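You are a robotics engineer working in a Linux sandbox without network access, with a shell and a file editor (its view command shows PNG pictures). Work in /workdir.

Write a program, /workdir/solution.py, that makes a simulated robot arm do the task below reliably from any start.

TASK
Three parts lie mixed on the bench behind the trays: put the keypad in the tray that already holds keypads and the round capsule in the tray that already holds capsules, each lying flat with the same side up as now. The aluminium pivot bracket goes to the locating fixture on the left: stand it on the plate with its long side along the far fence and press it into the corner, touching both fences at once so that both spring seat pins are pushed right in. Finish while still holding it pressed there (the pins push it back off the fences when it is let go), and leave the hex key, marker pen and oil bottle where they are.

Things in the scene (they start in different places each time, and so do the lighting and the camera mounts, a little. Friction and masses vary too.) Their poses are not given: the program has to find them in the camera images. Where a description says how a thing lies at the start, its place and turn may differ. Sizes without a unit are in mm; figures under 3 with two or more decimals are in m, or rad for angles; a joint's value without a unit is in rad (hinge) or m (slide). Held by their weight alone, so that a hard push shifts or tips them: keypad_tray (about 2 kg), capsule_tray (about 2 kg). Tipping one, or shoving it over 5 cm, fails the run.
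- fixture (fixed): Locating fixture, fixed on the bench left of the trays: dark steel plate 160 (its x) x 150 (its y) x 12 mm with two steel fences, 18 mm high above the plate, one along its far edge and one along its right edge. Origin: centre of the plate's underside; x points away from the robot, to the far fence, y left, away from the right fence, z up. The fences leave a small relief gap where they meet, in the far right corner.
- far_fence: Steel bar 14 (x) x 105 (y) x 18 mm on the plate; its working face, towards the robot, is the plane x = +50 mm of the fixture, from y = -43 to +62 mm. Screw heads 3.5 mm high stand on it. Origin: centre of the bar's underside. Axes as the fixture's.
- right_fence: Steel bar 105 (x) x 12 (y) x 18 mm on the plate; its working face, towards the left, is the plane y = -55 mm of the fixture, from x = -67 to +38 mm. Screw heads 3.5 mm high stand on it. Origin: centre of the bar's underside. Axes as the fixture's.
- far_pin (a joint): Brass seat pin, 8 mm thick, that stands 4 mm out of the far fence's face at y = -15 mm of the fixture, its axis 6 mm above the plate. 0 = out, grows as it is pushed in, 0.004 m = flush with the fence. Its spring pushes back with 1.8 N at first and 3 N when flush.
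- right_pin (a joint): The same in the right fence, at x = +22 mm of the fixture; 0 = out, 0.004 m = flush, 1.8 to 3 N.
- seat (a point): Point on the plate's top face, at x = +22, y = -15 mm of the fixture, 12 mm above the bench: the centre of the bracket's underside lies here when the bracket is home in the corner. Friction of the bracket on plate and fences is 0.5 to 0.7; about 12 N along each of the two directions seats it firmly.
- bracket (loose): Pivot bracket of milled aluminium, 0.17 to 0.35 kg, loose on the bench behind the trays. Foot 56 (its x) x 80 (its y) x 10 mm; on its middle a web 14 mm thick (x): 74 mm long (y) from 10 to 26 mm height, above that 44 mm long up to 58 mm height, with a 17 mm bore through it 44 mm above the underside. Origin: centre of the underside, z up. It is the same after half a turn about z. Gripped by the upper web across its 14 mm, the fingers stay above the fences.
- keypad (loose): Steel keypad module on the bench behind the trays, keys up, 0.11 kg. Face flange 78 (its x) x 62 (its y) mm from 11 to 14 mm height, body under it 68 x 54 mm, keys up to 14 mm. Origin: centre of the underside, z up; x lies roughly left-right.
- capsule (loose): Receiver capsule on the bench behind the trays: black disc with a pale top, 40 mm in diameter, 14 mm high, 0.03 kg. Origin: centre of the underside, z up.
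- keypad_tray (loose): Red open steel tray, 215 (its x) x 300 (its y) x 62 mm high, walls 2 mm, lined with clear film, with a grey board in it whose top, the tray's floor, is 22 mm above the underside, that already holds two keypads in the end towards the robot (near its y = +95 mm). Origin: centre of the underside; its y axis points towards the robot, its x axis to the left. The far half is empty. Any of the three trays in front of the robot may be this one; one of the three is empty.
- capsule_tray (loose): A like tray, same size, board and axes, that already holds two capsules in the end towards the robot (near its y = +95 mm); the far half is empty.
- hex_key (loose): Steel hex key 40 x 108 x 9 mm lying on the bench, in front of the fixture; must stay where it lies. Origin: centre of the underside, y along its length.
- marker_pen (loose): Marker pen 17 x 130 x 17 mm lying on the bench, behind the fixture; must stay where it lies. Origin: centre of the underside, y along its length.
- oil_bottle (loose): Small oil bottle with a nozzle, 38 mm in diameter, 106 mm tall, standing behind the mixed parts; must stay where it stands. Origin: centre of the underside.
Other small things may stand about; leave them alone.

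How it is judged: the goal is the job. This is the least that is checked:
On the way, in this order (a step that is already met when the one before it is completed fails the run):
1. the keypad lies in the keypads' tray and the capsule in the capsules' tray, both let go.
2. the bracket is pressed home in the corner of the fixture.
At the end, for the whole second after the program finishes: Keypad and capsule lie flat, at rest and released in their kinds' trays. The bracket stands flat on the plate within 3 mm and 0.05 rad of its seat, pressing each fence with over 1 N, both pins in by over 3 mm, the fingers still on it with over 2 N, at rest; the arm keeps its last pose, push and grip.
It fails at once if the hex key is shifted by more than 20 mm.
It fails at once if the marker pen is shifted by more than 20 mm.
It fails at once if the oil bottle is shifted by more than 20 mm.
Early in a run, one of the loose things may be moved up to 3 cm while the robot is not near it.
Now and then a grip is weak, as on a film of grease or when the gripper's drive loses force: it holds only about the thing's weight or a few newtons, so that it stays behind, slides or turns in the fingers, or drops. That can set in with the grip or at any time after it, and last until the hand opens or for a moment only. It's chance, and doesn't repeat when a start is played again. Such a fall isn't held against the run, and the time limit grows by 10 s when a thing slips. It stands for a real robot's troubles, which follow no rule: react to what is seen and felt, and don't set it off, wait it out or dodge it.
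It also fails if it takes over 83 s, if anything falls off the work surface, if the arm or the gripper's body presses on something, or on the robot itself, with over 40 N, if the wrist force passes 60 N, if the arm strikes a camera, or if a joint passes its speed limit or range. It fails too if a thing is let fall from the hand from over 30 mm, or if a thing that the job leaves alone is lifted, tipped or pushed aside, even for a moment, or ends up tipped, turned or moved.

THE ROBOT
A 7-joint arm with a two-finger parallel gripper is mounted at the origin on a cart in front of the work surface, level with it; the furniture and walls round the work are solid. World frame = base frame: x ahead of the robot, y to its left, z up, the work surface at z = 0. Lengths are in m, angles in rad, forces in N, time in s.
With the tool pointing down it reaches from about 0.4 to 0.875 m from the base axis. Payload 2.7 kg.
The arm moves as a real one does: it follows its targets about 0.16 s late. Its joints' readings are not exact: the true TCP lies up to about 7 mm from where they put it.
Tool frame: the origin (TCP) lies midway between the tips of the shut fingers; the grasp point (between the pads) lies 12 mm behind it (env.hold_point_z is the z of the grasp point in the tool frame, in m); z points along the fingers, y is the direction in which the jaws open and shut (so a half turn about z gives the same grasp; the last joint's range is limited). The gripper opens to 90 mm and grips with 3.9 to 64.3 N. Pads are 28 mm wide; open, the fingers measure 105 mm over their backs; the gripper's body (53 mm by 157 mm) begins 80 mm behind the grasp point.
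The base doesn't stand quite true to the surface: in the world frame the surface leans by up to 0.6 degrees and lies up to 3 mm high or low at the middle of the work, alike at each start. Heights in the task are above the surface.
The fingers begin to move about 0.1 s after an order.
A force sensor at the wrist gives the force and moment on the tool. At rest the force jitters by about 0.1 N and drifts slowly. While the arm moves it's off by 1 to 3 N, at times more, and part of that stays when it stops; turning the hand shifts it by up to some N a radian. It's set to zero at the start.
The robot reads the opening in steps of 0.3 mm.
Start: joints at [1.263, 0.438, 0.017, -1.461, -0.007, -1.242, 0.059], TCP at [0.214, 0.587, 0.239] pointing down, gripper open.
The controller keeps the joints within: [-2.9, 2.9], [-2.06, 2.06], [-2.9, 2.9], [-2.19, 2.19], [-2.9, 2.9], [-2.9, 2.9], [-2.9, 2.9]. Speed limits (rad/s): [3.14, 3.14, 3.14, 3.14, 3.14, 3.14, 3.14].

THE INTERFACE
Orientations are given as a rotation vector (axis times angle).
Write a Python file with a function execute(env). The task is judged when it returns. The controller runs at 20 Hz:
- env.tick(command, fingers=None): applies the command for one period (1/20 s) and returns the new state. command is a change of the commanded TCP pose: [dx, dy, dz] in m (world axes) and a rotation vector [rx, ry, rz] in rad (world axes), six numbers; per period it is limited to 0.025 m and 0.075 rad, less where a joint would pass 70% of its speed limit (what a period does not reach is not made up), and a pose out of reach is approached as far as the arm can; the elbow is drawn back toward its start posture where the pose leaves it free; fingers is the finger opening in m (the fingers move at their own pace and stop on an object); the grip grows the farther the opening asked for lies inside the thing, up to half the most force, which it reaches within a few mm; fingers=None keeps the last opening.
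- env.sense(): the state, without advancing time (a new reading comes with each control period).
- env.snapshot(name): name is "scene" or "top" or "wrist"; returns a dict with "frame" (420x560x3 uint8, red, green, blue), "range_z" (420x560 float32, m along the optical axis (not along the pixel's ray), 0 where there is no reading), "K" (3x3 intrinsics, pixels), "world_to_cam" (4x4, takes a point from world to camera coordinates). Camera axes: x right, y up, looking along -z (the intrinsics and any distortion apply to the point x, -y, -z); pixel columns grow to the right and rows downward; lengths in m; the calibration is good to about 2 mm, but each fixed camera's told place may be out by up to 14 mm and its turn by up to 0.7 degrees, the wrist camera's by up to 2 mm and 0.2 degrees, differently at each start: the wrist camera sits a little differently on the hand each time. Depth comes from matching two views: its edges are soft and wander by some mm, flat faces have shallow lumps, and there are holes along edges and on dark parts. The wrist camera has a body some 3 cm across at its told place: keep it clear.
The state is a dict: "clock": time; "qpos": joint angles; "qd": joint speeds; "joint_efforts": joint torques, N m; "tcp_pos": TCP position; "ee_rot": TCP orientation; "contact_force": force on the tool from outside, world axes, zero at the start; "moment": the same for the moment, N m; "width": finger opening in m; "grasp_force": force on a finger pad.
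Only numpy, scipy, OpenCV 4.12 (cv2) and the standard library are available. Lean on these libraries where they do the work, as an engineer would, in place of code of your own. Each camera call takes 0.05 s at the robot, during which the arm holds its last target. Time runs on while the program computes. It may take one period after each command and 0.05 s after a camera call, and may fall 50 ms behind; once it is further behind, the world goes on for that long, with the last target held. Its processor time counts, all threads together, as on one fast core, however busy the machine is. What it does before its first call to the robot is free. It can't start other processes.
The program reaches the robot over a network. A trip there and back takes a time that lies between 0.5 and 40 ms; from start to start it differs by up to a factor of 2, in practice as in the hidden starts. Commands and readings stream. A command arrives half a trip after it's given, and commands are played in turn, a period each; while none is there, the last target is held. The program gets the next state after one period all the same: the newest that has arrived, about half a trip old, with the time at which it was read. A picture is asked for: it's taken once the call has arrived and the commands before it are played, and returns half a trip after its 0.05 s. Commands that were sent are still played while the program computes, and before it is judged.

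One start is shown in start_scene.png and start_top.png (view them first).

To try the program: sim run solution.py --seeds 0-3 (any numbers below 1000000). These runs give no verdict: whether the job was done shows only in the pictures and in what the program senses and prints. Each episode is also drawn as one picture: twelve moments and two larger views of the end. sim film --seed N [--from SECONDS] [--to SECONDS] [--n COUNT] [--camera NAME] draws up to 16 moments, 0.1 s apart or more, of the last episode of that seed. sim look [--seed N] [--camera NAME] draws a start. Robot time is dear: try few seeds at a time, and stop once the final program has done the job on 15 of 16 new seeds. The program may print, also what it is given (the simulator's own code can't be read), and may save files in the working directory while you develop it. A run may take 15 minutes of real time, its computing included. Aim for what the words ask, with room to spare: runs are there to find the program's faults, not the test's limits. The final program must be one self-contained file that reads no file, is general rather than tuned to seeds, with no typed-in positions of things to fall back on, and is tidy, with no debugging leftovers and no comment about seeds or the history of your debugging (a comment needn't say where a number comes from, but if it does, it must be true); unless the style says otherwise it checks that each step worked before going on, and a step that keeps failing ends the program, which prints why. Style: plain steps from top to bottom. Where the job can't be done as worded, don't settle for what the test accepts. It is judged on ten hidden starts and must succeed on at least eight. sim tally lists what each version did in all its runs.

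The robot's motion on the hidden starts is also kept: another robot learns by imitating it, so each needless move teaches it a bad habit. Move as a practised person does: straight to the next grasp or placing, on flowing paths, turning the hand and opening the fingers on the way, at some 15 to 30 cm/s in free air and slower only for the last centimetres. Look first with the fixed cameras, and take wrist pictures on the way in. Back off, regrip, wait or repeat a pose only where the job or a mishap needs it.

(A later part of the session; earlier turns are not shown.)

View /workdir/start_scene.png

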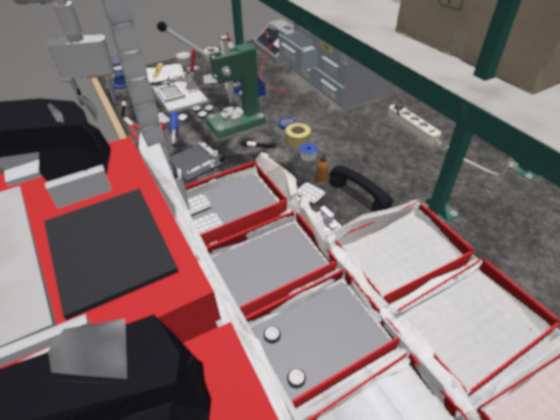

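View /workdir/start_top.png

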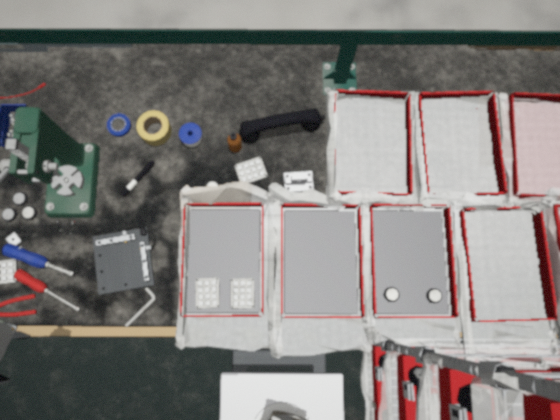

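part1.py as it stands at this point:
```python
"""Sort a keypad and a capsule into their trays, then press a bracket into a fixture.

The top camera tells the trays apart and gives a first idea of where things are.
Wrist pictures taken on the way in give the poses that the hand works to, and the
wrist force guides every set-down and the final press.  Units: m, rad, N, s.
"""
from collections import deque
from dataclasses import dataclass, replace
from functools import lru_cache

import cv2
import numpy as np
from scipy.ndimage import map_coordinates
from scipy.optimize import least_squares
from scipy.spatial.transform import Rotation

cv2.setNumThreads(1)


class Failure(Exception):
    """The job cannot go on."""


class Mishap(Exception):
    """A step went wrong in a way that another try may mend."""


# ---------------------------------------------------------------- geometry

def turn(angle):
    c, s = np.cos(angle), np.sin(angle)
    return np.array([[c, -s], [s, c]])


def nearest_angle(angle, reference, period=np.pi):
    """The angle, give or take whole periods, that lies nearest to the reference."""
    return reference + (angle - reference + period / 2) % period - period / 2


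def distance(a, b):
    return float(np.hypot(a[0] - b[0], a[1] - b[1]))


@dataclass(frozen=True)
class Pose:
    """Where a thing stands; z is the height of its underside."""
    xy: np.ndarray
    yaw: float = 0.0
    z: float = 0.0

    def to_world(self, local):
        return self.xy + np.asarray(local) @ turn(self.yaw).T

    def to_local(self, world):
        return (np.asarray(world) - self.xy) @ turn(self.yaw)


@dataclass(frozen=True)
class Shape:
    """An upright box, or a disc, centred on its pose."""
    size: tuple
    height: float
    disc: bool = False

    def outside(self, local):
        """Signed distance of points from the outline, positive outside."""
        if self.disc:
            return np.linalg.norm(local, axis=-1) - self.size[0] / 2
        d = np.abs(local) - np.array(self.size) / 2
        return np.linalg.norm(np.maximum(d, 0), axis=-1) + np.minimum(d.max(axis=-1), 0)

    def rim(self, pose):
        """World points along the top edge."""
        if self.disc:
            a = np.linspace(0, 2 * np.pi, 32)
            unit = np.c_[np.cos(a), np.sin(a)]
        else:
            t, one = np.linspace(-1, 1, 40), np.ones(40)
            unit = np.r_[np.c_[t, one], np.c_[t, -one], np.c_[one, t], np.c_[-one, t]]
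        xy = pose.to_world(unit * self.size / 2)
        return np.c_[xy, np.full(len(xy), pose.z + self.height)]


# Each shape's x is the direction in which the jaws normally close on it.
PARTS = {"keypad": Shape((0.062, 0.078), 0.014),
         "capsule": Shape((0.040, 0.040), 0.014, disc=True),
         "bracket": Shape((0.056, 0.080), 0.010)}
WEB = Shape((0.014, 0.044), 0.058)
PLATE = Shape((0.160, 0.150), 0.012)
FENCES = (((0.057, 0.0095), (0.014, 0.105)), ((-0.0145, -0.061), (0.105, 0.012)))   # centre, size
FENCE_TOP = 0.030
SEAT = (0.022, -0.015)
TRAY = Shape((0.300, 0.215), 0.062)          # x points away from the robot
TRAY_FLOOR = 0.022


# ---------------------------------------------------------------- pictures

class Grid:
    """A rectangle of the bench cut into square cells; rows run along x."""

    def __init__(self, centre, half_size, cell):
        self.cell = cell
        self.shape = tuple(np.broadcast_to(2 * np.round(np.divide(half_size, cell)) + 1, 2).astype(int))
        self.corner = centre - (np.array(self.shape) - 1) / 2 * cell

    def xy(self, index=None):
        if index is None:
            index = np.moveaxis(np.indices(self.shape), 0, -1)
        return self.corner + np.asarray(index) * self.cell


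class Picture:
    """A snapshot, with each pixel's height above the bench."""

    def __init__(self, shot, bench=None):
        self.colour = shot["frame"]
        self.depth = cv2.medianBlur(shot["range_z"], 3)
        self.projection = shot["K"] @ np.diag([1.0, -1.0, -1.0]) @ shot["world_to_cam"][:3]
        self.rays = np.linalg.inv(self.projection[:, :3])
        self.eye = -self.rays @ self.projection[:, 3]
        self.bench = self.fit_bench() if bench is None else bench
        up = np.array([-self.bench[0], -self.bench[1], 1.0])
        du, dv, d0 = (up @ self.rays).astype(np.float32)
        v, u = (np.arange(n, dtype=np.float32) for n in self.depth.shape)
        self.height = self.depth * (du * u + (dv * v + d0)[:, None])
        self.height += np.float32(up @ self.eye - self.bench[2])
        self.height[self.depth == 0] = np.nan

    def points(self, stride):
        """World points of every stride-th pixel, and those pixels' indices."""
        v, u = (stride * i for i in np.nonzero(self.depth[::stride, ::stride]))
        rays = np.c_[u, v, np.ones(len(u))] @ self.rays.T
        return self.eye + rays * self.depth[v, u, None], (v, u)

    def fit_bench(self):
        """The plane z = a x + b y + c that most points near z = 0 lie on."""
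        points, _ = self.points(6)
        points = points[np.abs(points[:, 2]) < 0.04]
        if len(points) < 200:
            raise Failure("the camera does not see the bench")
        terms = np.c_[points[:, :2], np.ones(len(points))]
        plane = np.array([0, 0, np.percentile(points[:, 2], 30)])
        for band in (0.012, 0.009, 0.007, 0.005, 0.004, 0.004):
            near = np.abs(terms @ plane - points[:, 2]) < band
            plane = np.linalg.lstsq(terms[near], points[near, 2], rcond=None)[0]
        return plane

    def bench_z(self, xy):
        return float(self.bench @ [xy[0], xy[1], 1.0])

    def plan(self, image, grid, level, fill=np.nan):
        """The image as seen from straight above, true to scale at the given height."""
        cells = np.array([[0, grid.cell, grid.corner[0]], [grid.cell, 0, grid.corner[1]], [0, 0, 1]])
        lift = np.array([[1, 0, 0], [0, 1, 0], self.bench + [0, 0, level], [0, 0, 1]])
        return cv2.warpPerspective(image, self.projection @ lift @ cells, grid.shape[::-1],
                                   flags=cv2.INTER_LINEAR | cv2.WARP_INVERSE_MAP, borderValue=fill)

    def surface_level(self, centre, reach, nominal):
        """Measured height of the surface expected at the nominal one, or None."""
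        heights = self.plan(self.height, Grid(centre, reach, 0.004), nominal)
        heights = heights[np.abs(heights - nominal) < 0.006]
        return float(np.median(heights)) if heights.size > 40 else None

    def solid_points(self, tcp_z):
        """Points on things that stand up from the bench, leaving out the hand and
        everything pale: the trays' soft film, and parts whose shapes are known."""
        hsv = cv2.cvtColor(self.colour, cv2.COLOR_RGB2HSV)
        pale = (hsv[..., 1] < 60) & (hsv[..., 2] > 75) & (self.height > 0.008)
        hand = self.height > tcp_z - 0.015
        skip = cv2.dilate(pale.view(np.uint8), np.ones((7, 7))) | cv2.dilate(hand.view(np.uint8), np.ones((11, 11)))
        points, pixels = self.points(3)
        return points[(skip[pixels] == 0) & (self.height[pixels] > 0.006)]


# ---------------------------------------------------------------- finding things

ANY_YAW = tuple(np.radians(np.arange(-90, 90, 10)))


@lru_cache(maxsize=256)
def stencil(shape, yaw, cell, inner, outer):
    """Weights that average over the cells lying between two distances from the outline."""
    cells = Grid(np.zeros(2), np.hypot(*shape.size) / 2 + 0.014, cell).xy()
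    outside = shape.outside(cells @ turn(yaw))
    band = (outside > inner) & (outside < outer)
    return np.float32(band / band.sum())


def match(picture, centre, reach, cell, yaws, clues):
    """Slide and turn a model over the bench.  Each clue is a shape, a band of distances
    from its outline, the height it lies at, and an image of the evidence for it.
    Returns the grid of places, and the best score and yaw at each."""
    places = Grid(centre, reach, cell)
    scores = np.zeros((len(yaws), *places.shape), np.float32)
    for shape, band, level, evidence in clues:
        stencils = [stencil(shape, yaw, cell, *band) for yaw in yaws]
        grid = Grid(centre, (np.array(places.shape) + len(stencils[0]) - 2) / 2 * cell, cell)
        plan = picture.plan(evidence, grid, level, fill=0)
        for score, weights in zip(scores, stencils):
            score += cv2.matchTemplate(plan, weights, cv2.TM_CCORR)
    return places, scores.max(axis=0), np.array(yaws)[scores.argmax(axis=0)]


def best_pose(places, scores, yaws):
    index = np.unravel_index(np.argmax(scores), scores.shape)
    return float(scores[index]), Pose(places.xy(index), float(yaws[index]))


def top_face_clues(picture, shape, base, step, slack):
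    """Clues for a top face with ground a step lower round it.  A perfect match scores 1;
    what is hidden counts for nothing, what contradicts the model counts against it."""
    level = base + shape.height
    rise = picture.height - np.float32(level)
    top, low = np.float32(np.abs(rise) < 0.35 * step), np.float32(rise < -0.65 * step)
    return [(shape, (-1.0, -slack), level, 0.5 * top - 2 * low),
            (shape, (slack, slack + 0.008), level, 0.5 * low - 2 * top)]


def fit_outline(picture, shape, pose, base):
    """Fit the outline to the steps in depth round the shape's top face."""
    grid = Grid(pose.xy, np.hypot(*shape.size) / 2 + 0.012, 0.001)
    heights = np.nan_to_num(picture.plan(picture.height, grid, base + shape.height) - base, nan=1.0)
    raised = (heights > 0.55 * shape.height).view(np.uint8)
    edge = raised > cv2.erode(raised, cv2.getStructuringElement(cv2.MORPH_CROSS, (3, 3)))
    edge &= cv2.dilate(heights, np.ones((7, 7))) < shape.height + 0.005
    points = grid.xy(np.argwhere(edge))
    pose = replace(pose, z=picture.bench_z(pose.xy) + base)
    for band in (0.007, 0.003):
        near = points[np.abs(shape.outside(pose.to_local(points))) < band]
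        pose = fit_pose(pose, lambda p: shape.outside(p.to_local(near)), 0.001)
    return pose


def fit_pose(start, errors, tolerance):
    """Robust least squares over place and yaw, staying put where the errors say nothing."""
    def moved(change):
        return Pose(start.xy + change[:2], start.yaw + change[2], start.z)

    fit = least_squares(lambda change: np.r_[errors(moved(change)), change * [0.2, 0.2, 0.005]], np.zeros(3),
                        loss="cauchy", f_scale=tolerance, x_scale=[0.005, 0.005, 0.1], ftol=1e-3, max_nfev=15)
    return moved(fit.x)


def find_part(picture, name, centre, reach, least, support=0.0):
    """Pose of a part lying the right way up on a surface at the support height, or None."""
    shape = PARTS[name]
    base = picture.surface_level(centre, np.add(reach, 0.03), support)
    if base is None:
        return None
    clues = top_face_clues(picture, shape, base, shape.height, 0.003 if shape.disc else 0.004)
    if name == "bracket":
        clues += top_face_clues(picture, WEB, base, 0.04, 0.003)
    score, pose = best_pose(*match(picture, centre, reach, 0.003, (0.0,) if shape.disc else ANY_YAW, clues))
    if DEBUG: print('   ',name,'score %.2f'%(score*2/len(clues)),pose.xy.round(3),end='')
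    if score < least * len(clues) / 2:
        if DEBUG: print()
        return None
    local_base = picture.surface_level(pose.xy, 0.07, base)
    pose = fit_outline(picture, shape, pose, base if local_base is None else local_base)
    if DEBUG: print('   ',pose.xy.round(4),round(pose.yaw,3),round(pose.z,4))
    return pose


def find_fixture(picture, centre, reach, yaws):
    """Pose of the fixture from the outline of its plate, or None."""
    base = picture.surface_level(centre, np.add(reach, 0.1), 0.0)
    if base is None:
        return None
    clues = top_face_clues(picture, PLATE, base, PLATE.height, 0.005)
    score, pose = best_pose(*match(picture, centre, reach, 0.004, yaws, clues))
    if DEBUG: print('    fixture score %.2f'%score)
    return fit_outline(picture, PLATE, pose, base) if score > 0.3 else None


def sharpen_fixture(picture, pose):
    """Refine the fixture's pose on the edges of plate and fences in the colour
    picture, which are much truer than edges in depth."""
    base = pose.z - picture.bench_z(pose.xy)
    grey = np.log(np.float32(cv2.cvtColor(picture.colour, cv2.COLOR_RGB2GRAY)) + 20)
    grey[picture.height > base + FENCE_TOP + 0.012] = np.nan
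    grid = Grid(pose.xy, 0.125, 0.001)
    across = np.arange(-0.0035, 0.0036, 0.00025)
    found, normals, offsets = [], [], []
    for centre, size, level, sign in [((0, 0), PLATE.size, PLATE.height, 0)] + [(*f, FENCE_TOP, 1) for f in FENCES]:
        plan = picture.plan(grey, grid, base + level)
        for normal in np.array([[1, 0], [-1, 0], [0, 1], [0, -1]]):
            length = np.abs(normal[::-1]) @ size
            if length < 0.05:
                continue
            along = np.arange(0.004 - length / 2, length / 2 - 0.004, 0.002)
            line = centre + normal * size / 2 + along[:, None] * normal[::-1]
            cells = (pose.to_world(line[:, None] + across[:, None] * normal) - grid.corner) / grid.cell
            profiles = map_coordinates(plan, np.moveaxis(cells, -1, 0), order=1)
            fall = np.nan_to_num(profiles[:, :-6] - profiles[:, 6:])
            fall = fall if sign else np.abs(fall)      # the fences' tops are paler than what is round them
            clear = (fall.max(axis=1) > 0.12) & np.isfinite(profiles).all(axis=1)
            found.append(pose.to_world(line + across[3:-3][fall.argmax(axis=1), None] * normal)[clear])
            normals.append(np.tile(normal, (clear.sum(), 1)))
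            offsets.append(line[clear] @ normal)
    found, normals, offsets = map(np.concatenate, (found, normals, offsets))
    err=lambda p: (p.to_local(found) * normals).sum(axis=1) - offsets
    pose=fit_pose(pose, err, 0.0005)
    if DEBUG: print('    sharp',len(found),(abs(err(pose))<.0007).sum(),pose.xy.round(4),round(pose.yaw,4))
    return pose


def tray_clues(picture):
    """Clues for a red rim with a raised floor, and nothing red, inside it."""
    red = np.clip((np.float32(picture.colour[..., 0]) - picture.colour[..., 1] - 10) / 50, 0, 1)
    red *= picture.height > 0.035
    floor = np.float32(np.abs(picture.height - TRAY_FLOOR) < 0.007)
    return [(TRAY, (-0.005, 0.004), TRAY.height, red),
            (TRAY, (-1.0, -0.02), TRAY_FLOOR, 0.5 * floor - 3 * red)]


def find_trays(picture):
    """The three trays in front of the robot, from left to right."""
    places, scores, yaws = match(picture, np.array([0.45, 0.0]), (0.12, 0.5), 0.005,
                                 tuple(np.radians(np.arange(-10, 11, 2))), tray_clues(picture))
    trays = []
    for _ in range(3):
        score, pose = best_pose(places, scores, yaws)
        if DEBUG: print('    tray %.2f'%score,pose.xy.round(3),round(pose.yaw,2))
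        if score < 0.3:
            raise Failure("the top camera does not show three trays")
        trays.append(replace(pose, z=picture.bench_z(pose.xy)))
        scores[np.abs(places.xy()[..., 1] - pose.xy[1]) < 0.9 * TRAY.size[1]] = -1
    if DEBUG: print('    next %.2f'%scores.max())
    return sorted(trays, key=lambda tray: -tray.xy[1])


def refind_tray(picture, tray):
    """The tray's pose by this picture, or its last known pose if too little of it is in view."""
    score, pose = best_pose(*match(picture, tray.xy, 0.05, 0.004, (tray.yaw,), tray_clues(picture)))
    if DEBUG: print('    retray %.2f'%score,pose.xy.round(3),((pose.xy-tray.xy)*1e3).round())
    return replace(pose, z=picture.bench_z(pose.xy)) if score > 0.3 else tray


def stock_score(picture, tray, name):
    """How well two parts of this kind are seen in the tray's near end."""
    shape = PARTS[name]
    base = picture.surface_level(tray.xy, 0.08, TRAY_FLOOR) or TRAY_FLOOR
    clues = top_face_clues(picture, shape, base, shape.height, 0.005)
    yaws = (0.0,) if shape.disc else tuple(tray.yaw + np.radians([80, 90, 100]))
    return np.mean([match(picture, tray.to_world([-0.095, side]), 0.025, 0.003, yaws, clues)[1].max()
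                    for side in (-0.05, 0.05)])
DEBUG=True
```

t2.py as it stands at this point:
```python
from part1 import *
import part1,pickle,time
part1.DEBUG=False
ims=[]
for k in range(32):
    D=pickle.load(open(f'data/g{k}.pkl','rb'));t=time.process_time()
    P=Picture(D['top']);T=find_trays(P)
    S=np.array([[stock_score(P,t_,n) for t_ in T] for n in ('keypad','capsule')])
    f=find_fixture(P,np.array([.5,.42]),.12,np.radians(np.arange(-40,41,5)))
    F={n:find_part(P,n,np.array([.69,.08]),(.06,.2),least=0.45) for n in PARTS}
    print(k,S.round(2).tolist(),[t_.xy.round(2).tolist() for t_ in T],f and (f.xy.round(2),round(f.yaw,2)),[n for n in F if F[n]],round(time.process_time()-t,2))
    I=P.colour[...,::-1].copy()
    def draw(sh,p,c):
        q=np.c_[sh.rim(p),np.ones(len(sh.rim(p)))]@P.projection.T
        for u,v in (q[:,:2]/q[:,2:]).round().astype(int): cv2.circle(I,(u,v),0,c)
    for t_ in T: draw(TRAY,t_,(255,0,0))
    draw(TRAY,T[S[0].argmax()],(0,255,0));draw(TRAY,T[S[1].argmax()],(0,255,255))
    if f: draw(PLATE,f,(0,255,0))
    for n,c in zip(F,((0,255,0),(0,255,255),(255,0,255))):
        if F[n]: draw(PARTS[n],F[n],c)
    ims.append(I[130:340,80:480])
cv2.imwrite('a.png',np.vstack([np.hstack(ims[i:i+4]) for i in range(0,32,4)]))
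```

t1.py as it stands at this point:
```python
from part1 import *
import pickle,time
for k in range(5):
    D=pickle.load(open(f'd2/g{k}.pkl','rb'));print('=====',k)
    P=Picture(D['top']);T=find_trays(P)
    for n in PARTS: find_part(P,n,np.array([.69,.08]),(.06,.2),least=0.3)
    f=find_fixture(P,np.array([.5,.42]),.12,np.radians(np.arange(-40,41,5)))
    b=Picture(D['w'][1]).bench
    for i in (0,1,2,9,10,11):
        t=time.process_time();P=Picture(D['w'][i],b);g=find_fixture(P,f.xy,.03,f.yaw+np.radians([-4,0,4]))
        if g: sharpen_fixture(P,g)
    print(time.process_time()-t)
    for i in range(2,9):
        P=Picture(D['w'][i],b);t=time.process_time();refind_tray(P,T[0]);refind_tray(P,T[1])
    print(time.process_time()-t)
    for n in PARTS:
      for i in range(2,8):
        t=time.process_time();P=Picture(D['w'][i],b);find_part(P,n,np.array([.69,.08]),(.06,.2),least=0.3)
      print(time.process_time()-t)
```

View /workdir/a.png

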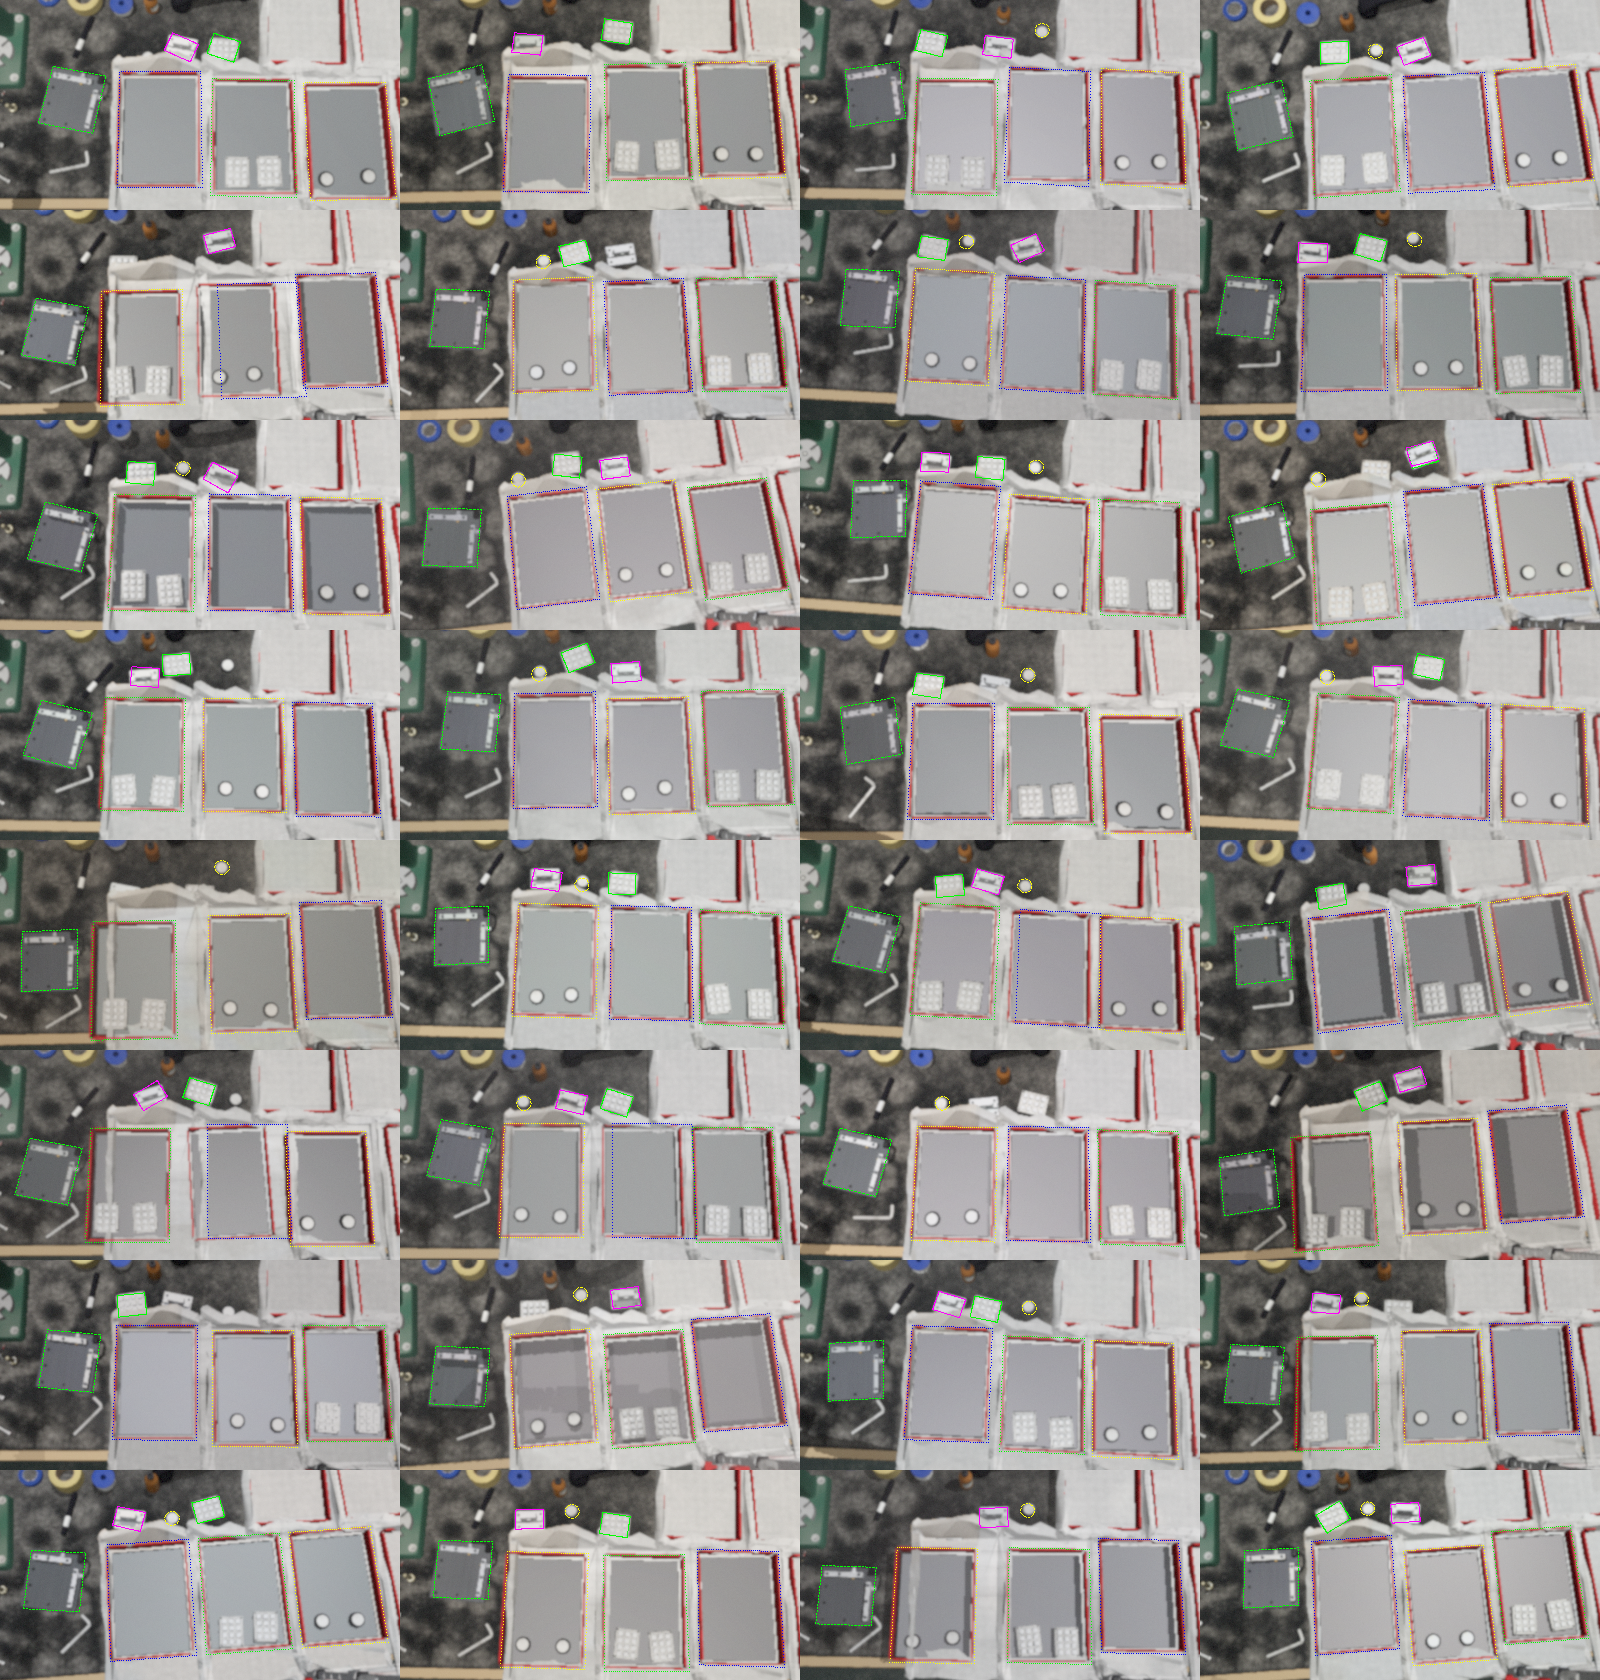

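```bash
cd /workdir; python3 - <<'E'
s=open('part1.py').read()
i=s.index('def sharpen_fixture')
s=s[:i]+'''def fixture_yaw_error(picture, pose):
    """By how much the long edges of plate and fences are turned from the pose in the
    colour picture, whose edges are much straighter than those in depth."""
    base = pose.z - picture.bench_z(pose.xy)
    grey = np.log(np.float32(cv2.cvtColor(picture.colour, cv2.COLOR_RGB2GRAY)) + 20)
    grey[picture.height > base + FENCE_TOP + 0.012] = np.nan
    grid = Grid(pose.xy, 0.125, 0.001)
    across = np.arange(-0.005, 0.005, 0.0002)
    slopes = []
    for centre, size, top in (((0, 0), PLATE.size, PLATE.height), *FENCES):
        plan = picture.plan(grey, grid, base + top)
        for normal in np.array([[1, 0], [0, 1], [-1, 0], [0, -1]]):
            tangent = np.array([-normal[1], normal[0]])
            half_length = np.abs(tangent) @ size / 2 - 0.004
            along = np.arange(-half_length, half_length, 0.002)
            line = centre + normal * size / 2 + along[:, None] * tangent
            cells = (pose.to_world(line[:, None] + across[:, None] * normal) - grid.corner) / grid.cell
            profiles = map_coordinates(plan, np.moveaxis(cells, -1, 0), order=1)
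            contrast = np.abs(profiles[:, 6:] - profiles[:, :-6])
            clear = contrast.max(axis=1) > 0.12
            along, offset = along[clear], across[contrast[clear].argmax(axis=1)]
            run, drift = along - along[:, None], offset - offset[:, None]
            slopes += list(-drift[run > 0.04] / run[run > 0.04])
    if len(slopes) < 300:
        return 0.0
    slopes = np.array(slopes)
    error = np.median(slopes)
    for band in (0.03, 0.02, 0.015):
        error = slopes[np.abs(slopes - error) < band].mean()
    if DEBUG: print('    sharp',len(slopes),(np.abs(slopes - error) < band).sum(),pose.xy.round(4),round(pose.yaw,4),round(pose.yaw+error,4))
    return float(error)


def tray_clues(picture):
    """Clues for a red rim with a raised floor, and nothing red or low, inside it."""
    red = np.clip((np.float32(picture.colour[..., 0]) - picture.colour[..., 1] - 10) / 15, 0, 1)
    floor = np.float32(np.abs(picture.height - TRAY_FLOOR) < 0.007)
    low = np.float32(picture.height < TRAY_FLOOR - 0.01)
    return [(TRAY, (-0.003, 0.003), TRAY.height, cv2.dilate(red, np.ones((3, 3)))),
            (TRAY, (-1.0, -0.018), TRAY_FLOOR, 0.5 * floor - 3 * red - 2 * low)]


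'''+s[s.index('def find_trays'):s.index('def stock_score')]+'''def tell_trays_apart(picture, trays):
    """Indices of the tray that holds keypads and of the one that holds capsules."""
    covered, discs = [], []
    for tray in trays:
        base = picture.surface_level(tray.to_world([0.05, 0]), 0.06, TRAY_FLOOR) or TRAY_FLOOR
        near_end, top = tray.to_world([-0.095, 0]), base + PARTS["keypad"].height
        rise = picture.plan(picture.height, Grid(near_end, (0.04, 0.085), 0.003), top) - top
        covered.append(np.mean(np.abs(rise) < 0.006))
        clues = top_face_clues(picture, PARTS["capsule"], base, PARTS["capsule"].height, 0.005)
        discs.append(match(picture, near_end, (0.035, 0.08), 0.003, (0.0,), clues)[1].max())
    keypads = int(np.argmax(covered))
    capsules = max((i for i in range(3) if i != keypads), key=discs.__getitem__)
    print(np.round(covered,2),np.round(discs,2))
    if covered[keypads] < 0.35 or discs[capsules] < 0.2:
        raise Failure("cannot tell which trays hold the keypads and the capsules")
    return {"keypad": keypads, "capsule": capsules}
DEBUG=True
'''
s=s.replace('''FENCES = (((0.057, 0.0095), (0.014, 0.105)), ((-0.0145, -0.061), (0.105, 0.012)))   # centre, size
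FENCE_TOP = 0.030
''','''FENCE_TOP = 0.030
FENCES = (((0.057, 0.0095), (0.014, 0.105), FENCE_TOP),      # centre, size, top
          ((-0.0145, -0.061), (0.105, 0.012), FENCE_TOP))
''')
open('part1.py','w').write(s)
s=open('t2.py').read()
s=s.replace("S=np.array([[stock_score(P,t_,n) for t_ in T] for n in ('keypad','capsule')])","S=tell_trays_apart(P,T)").replace("S.round(2).tolist()","S").replace("S[0].argmax()","S['keypad']").replace("S[1].argmax()","S['capsule']").replace("f and (f.xy.round(2),round(f.yaw,2)),[n for n in F if F[n]],","")
open('t2.py','w').write(s)
E
sed -i 's/sharpen_fixture/fixture_yaw_error/' t1.py; OMP_NUM_THREADS=1 python3 t1.py | grep -E '==|sharp|tray|next'; OMP_NUM_THREADS=1 python3 t2.py | paste - -
```

View /workdir/a.png

```text
===== 0
    tray 1.24 [0.455 0.15 ] 0.0
    tray 1.09 [ 0.435 -0.095] 0.0
    tray 0.68 [ 0.42 -0.34] 0.0
    next -1.00
    sharp 3048 2042 [0.5325 0.3864] -0.1997 -0.196
    sharp 5088 3713 [0.534  0.3838] -0.1944 -0.1988
    sharp 3373 1582 [0.5349 0.3856] -0.2018 -0.1988
    sharp 4507 3147 [0.5342 0.3849] -0.2012 -0.1961
    sharp 2765 2055 [0.5343 0.3854] -0.1924 -0.1956
    sharp 1816 1648 [0.5346 0.3862] -0.1927 -0.197
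    retray 0.93 [0.455 0.146] [ 0. -4.]
    retray 0.04 [ 0.455 -0.047] [20. 48.]
    retray 0.86 [0.451 0.142] [-4. -8.]
    retray 0.15 [ 0.475 -0.067] [40. 28.]
    retray 0.80 [0.451 0.15 ] [-4.  0.]
    retray 0.14 [ 0.443 -0.107] [  8. -12.]
    retray 0.42 [0.451 0.146] [-4. -4.]
    retray 0.45 [ 0.431 -0.103] [-4. -8.]
    retray 0.65 [0.451 0.146] [-4. -4.]
    retray 0.19 [ 0.419 -0.107] [-16. -12.]
    retray 0.48 [0.451 0.146] [-4. -4.]
    retray 0.00 [ 0.483 -0.051] [48. 44.]
    retray 0.98 [0.459 0.142] [ 4. -8.]
    retray 0.13 [ 0.423 -0.067] [-12.  28.]
===== 1
    tray 1.24 [0.405 0.175] -0.03
    tray 1.02 [ 0.43  -0.085] 0.0
    tray 0.65 [ 0.435 -0.32 ] 0.0
    next -1.00
    sharp 3756 3352 [0.512  0.3967] 0.195 0.1973
    sharp 3852 3296 [0.5134 0.3937] 0.1998 0.1969
    sharp 1481 759 [0.5136 0.3948] 0.1966 0.1983
    sharp 2666 2057 [0.5127 0.3977] 0.1985 0.1968
    sharp 4548 4054 [0.5138 0.3957] 0.197 0.1982
    sharp 3566 3206 [0.5136 0.396 ] 0.1968 0.1975
    retray 0.85 [0.417 0.151] [ 12. -24.]
    retray 0.06 [ 0.426 -0.037] [-4. 48.]
    retray 0.82 [0.413 0.151] [  8. -24.]
    retray 0.15 [ 0.478 -0.061] [48. 24.]
    retray 0.77 [0.413 0.155] [  8. -20.]
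    retray 0.09 [ 0.446 -0.113] [ 16. -28.]
    retray 0.33 [0.413 0.155] [  8. -20.]
    retray 0.36 [ 0.442 -0.109] [ 12. -24.]
    retray 0.53 [0.413 0.159] [  8. -16.]
    retray 0.16 [ 0.45  -0.113] [ 20. -28.]
    retray 0.50 [0.413 0.151] [  8. -24.]
    retray 0.00 [ 0.446 -0.109] [ 16. -24.]
    retray 0.97 [0.405 0.151] [  0. -24.]
    retray 0.16 [ 0.402 -0.057] [-28.  28.]
===== 2
    tray 1.11 [0.41  0.135] 0.0
    tray 0.82 [ 0.45  -0.105] 0.0
    tray 0.77 [ 0.445 -0.35 ] 0.0
    next -1.00
    sharp 2279 1389 [0.5273 0.378 ] 0.1854 0.177
    sharp 2913 2055 [0.5286 0.375 ] 0.1845 0.1845
    sharp 2750 1648 [0.529  0.3766] 0.181 0.1842
    sharp 2814 1584 [0.5284 0.3758] 0.1828 0.184
    sharp 2020 1395 [0.5292 0.377 ] 0.1809 0.1839
    sharp 641 378 [0.5288 0.3776] 0.1816 0.1857
    retray 0.74 [0.418 0.147] [ 8. 12.]
    retray 0.05 [ 0.422 -0.057] [-28.  48.]
    retray 0.73 [0.414 0.143] [4. 8.]
    retray 0.16 [ 0.482 -0.065] [32. 40.]
    retray 0.78 [0.414 0.151] [ 4. 16.]
    retray 0.16 [ 0.45  -0.105] [0. 0.]
    retray 0.37 [0.414 0.147] [ 4. 12.]
    retray 0.40 [ 0.45  -0.101] [0. 4.]
    retray 0.60 [0.414 0.151] [ 4. 16.]
    retray 0.20 [ 0.45  -0.105] [0. 0.]
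    retray 0.49 [0.414 0.147] [ 4. 12.]
    retray 0.00 [ 0.426 -0.125] [-24. -20.]
    retray 0.89 [0.422 0.143] [12.  8.]
    retray 0.15 [ 0.434 -0.065] [-16.  40.]
===== 3
    tray 1.25 [0.42  0.195] 0.0
    tray 0.93 [ 0.435 -0.065] -0.03
    tray 0.38 [ 0.455 -0.335] 0.0
    next -1.00
    sharp 5364 4255 [0.4657 0.4261] -0.1833 -0.1813
    sharp 5428 3480 [0.4675 0.4277] -0.1826 -0.1834
    sharp 2409 553 [0.472  0.4155] -0.3401 -0.3428
    sharp 3542 2702 [0.4675 0.4283] -0.1851 -0.1829
    sharp 6859 4859 [0.4669 0.4259] -0.1847 -0.1829
    sharp 6523 4988 [0.4669 0.4262] -0.1811 -0.1815
    retray 0.78 [0.416 0.183] [ -4. -12.]
    retray 0.13 [ 0.431 -0.017] [-4. 48.]
    retray 0.77 [0.416 0.191] [-4. -4.]
    retray 0.13 [ 0.475 -0.069] [40. -4.]
    retray 0.72 [0.416 0.187] [-4. -8.]
    retray 0.22 [ 0.463 -0.077] [ 28. -12.]
    retray 0.27 [0.412 0.179] [ -8. -16.]
    retray 0.47 [ 0.427 -0.073] [-8. -8.]
    retray 0.48 [0.416 0.187] [-4. -8.]
    retray 0.28 [ 0.427 -0.073] [-8. -8.]
    retray 0.58 [0.416 0.183] [ -4. -12.]
    retray 0.01 [ 0.483 -0.049] [48. 16.]
    retray 0.83 [0.424 0.191] [ 4. -4.]
    retray 0.20 [ 0.431 -0.073] [-4. -8.]
===== 4
    tray 1.15 [0.44 0.15] 0.0
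    tray 1.02 [ 0.435 -0.09 ] 0.0
    tray 0.97 [ 0.43  -0.335] 0.0
    next -1.00
    sharp 3755 2992 [0.5289 0.403 ] 0.2085 0.2081
    sharp 3662 2878 [0.53   0.3998] 0.2064 0.2074
    sharp 2544 1524 [0.5297 0.4011] 0.2082 0.2063
    sharp 2844 2235 [0.5293 0.4019] 0.2232 0.2099
    sharp 4055 3190 [0.53  0.402] 0.2077 0.2067
    sharp 3209 2761 [0.5297 0.4024] 0.2111 0.2078
    retray 0.77 [0.464 0.142] [24. -8.]
    retray 0.03 [ 0.459 -0.042] [24. 48.]
    retray 0.75 [0.452 0.142] [12. -8.]
    retray 0.16 [ 0.483 -0.062] [48. 28.]
    retray 0.72 [0.452 0.15 ] [12.  0.]
    retray 0.14 [ 0.447 -0.102] [ 12. -12.]
    retray 0.42 [0.452 0.146] [12. -4.]
    retray 0.40 [ 0.451 -0.098] [16. -8.]
    retray 0.63 [0.452 0.15 ] [12.  0.]
    retray 0.20 [ 0.419 -0.102] [-16. -12.]
    retray 0.42 [0.456 0.146] [16. -4.]
    retray 0.00 [ 0.483 -0.042] [48. 48.]
    retray 0.89 [0.46  0.142] [20. -8.]
    retray 0.15 [ 0.423 -0.066] [-12.  24.]
[0.   0.62 0.11] [-0.91  0.01  0.99]	0 {'keypad': 1, 'capsule': 2} [[0.46, 0.15], [0.44, -0.09], [0.42, -0.34]] 0.36
[0.   0.59 0.1 ] [-1.47  0.04  0.95]	1 {'keypad': 1, 'capsule': 2} [[0.4, 0.18], [0.43, -0.08], [0.44, -0.32]] 0.29
[0.61 0.   0.05] [ 0.03 -1.45  0.76]	2 {'keypad': 0, 'capsule': 2} [[0.41, 0.14], [0.45, -0.1], [0.44, -0.35]] 0.28
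[0.54 0.   0.11] [ 0.1  -1.33  1.  ]	3 {'keypad': 0, 'capsule': 2} [[0.44, 0.15], [0.44, -0.09], [0.43, -0.34]] 0.29
[0.59 0.24 0.  ] [ 0.05  0.98 -1.44]	4 {'keypad': 0, 'capsule': 1} [[0.42, 0.2], [0.44, -0.06], [0.46, -0.34]] 0.28
[0.11 0.   0.15] [ 0.97 -1.41  0.46]	
Traceback (most recent call last):
  File "/workdir/t2.py", line 8, in <module>
    S=tell_trays_apart(P,T)
  File "/workdir/part1.py", line 356, in tell_trays_apart
    raise Failure("cannot tell which trays hold the keypads and the capsules")
part1.Failure: cannot tell which trays hold the keypads and the capsules
```

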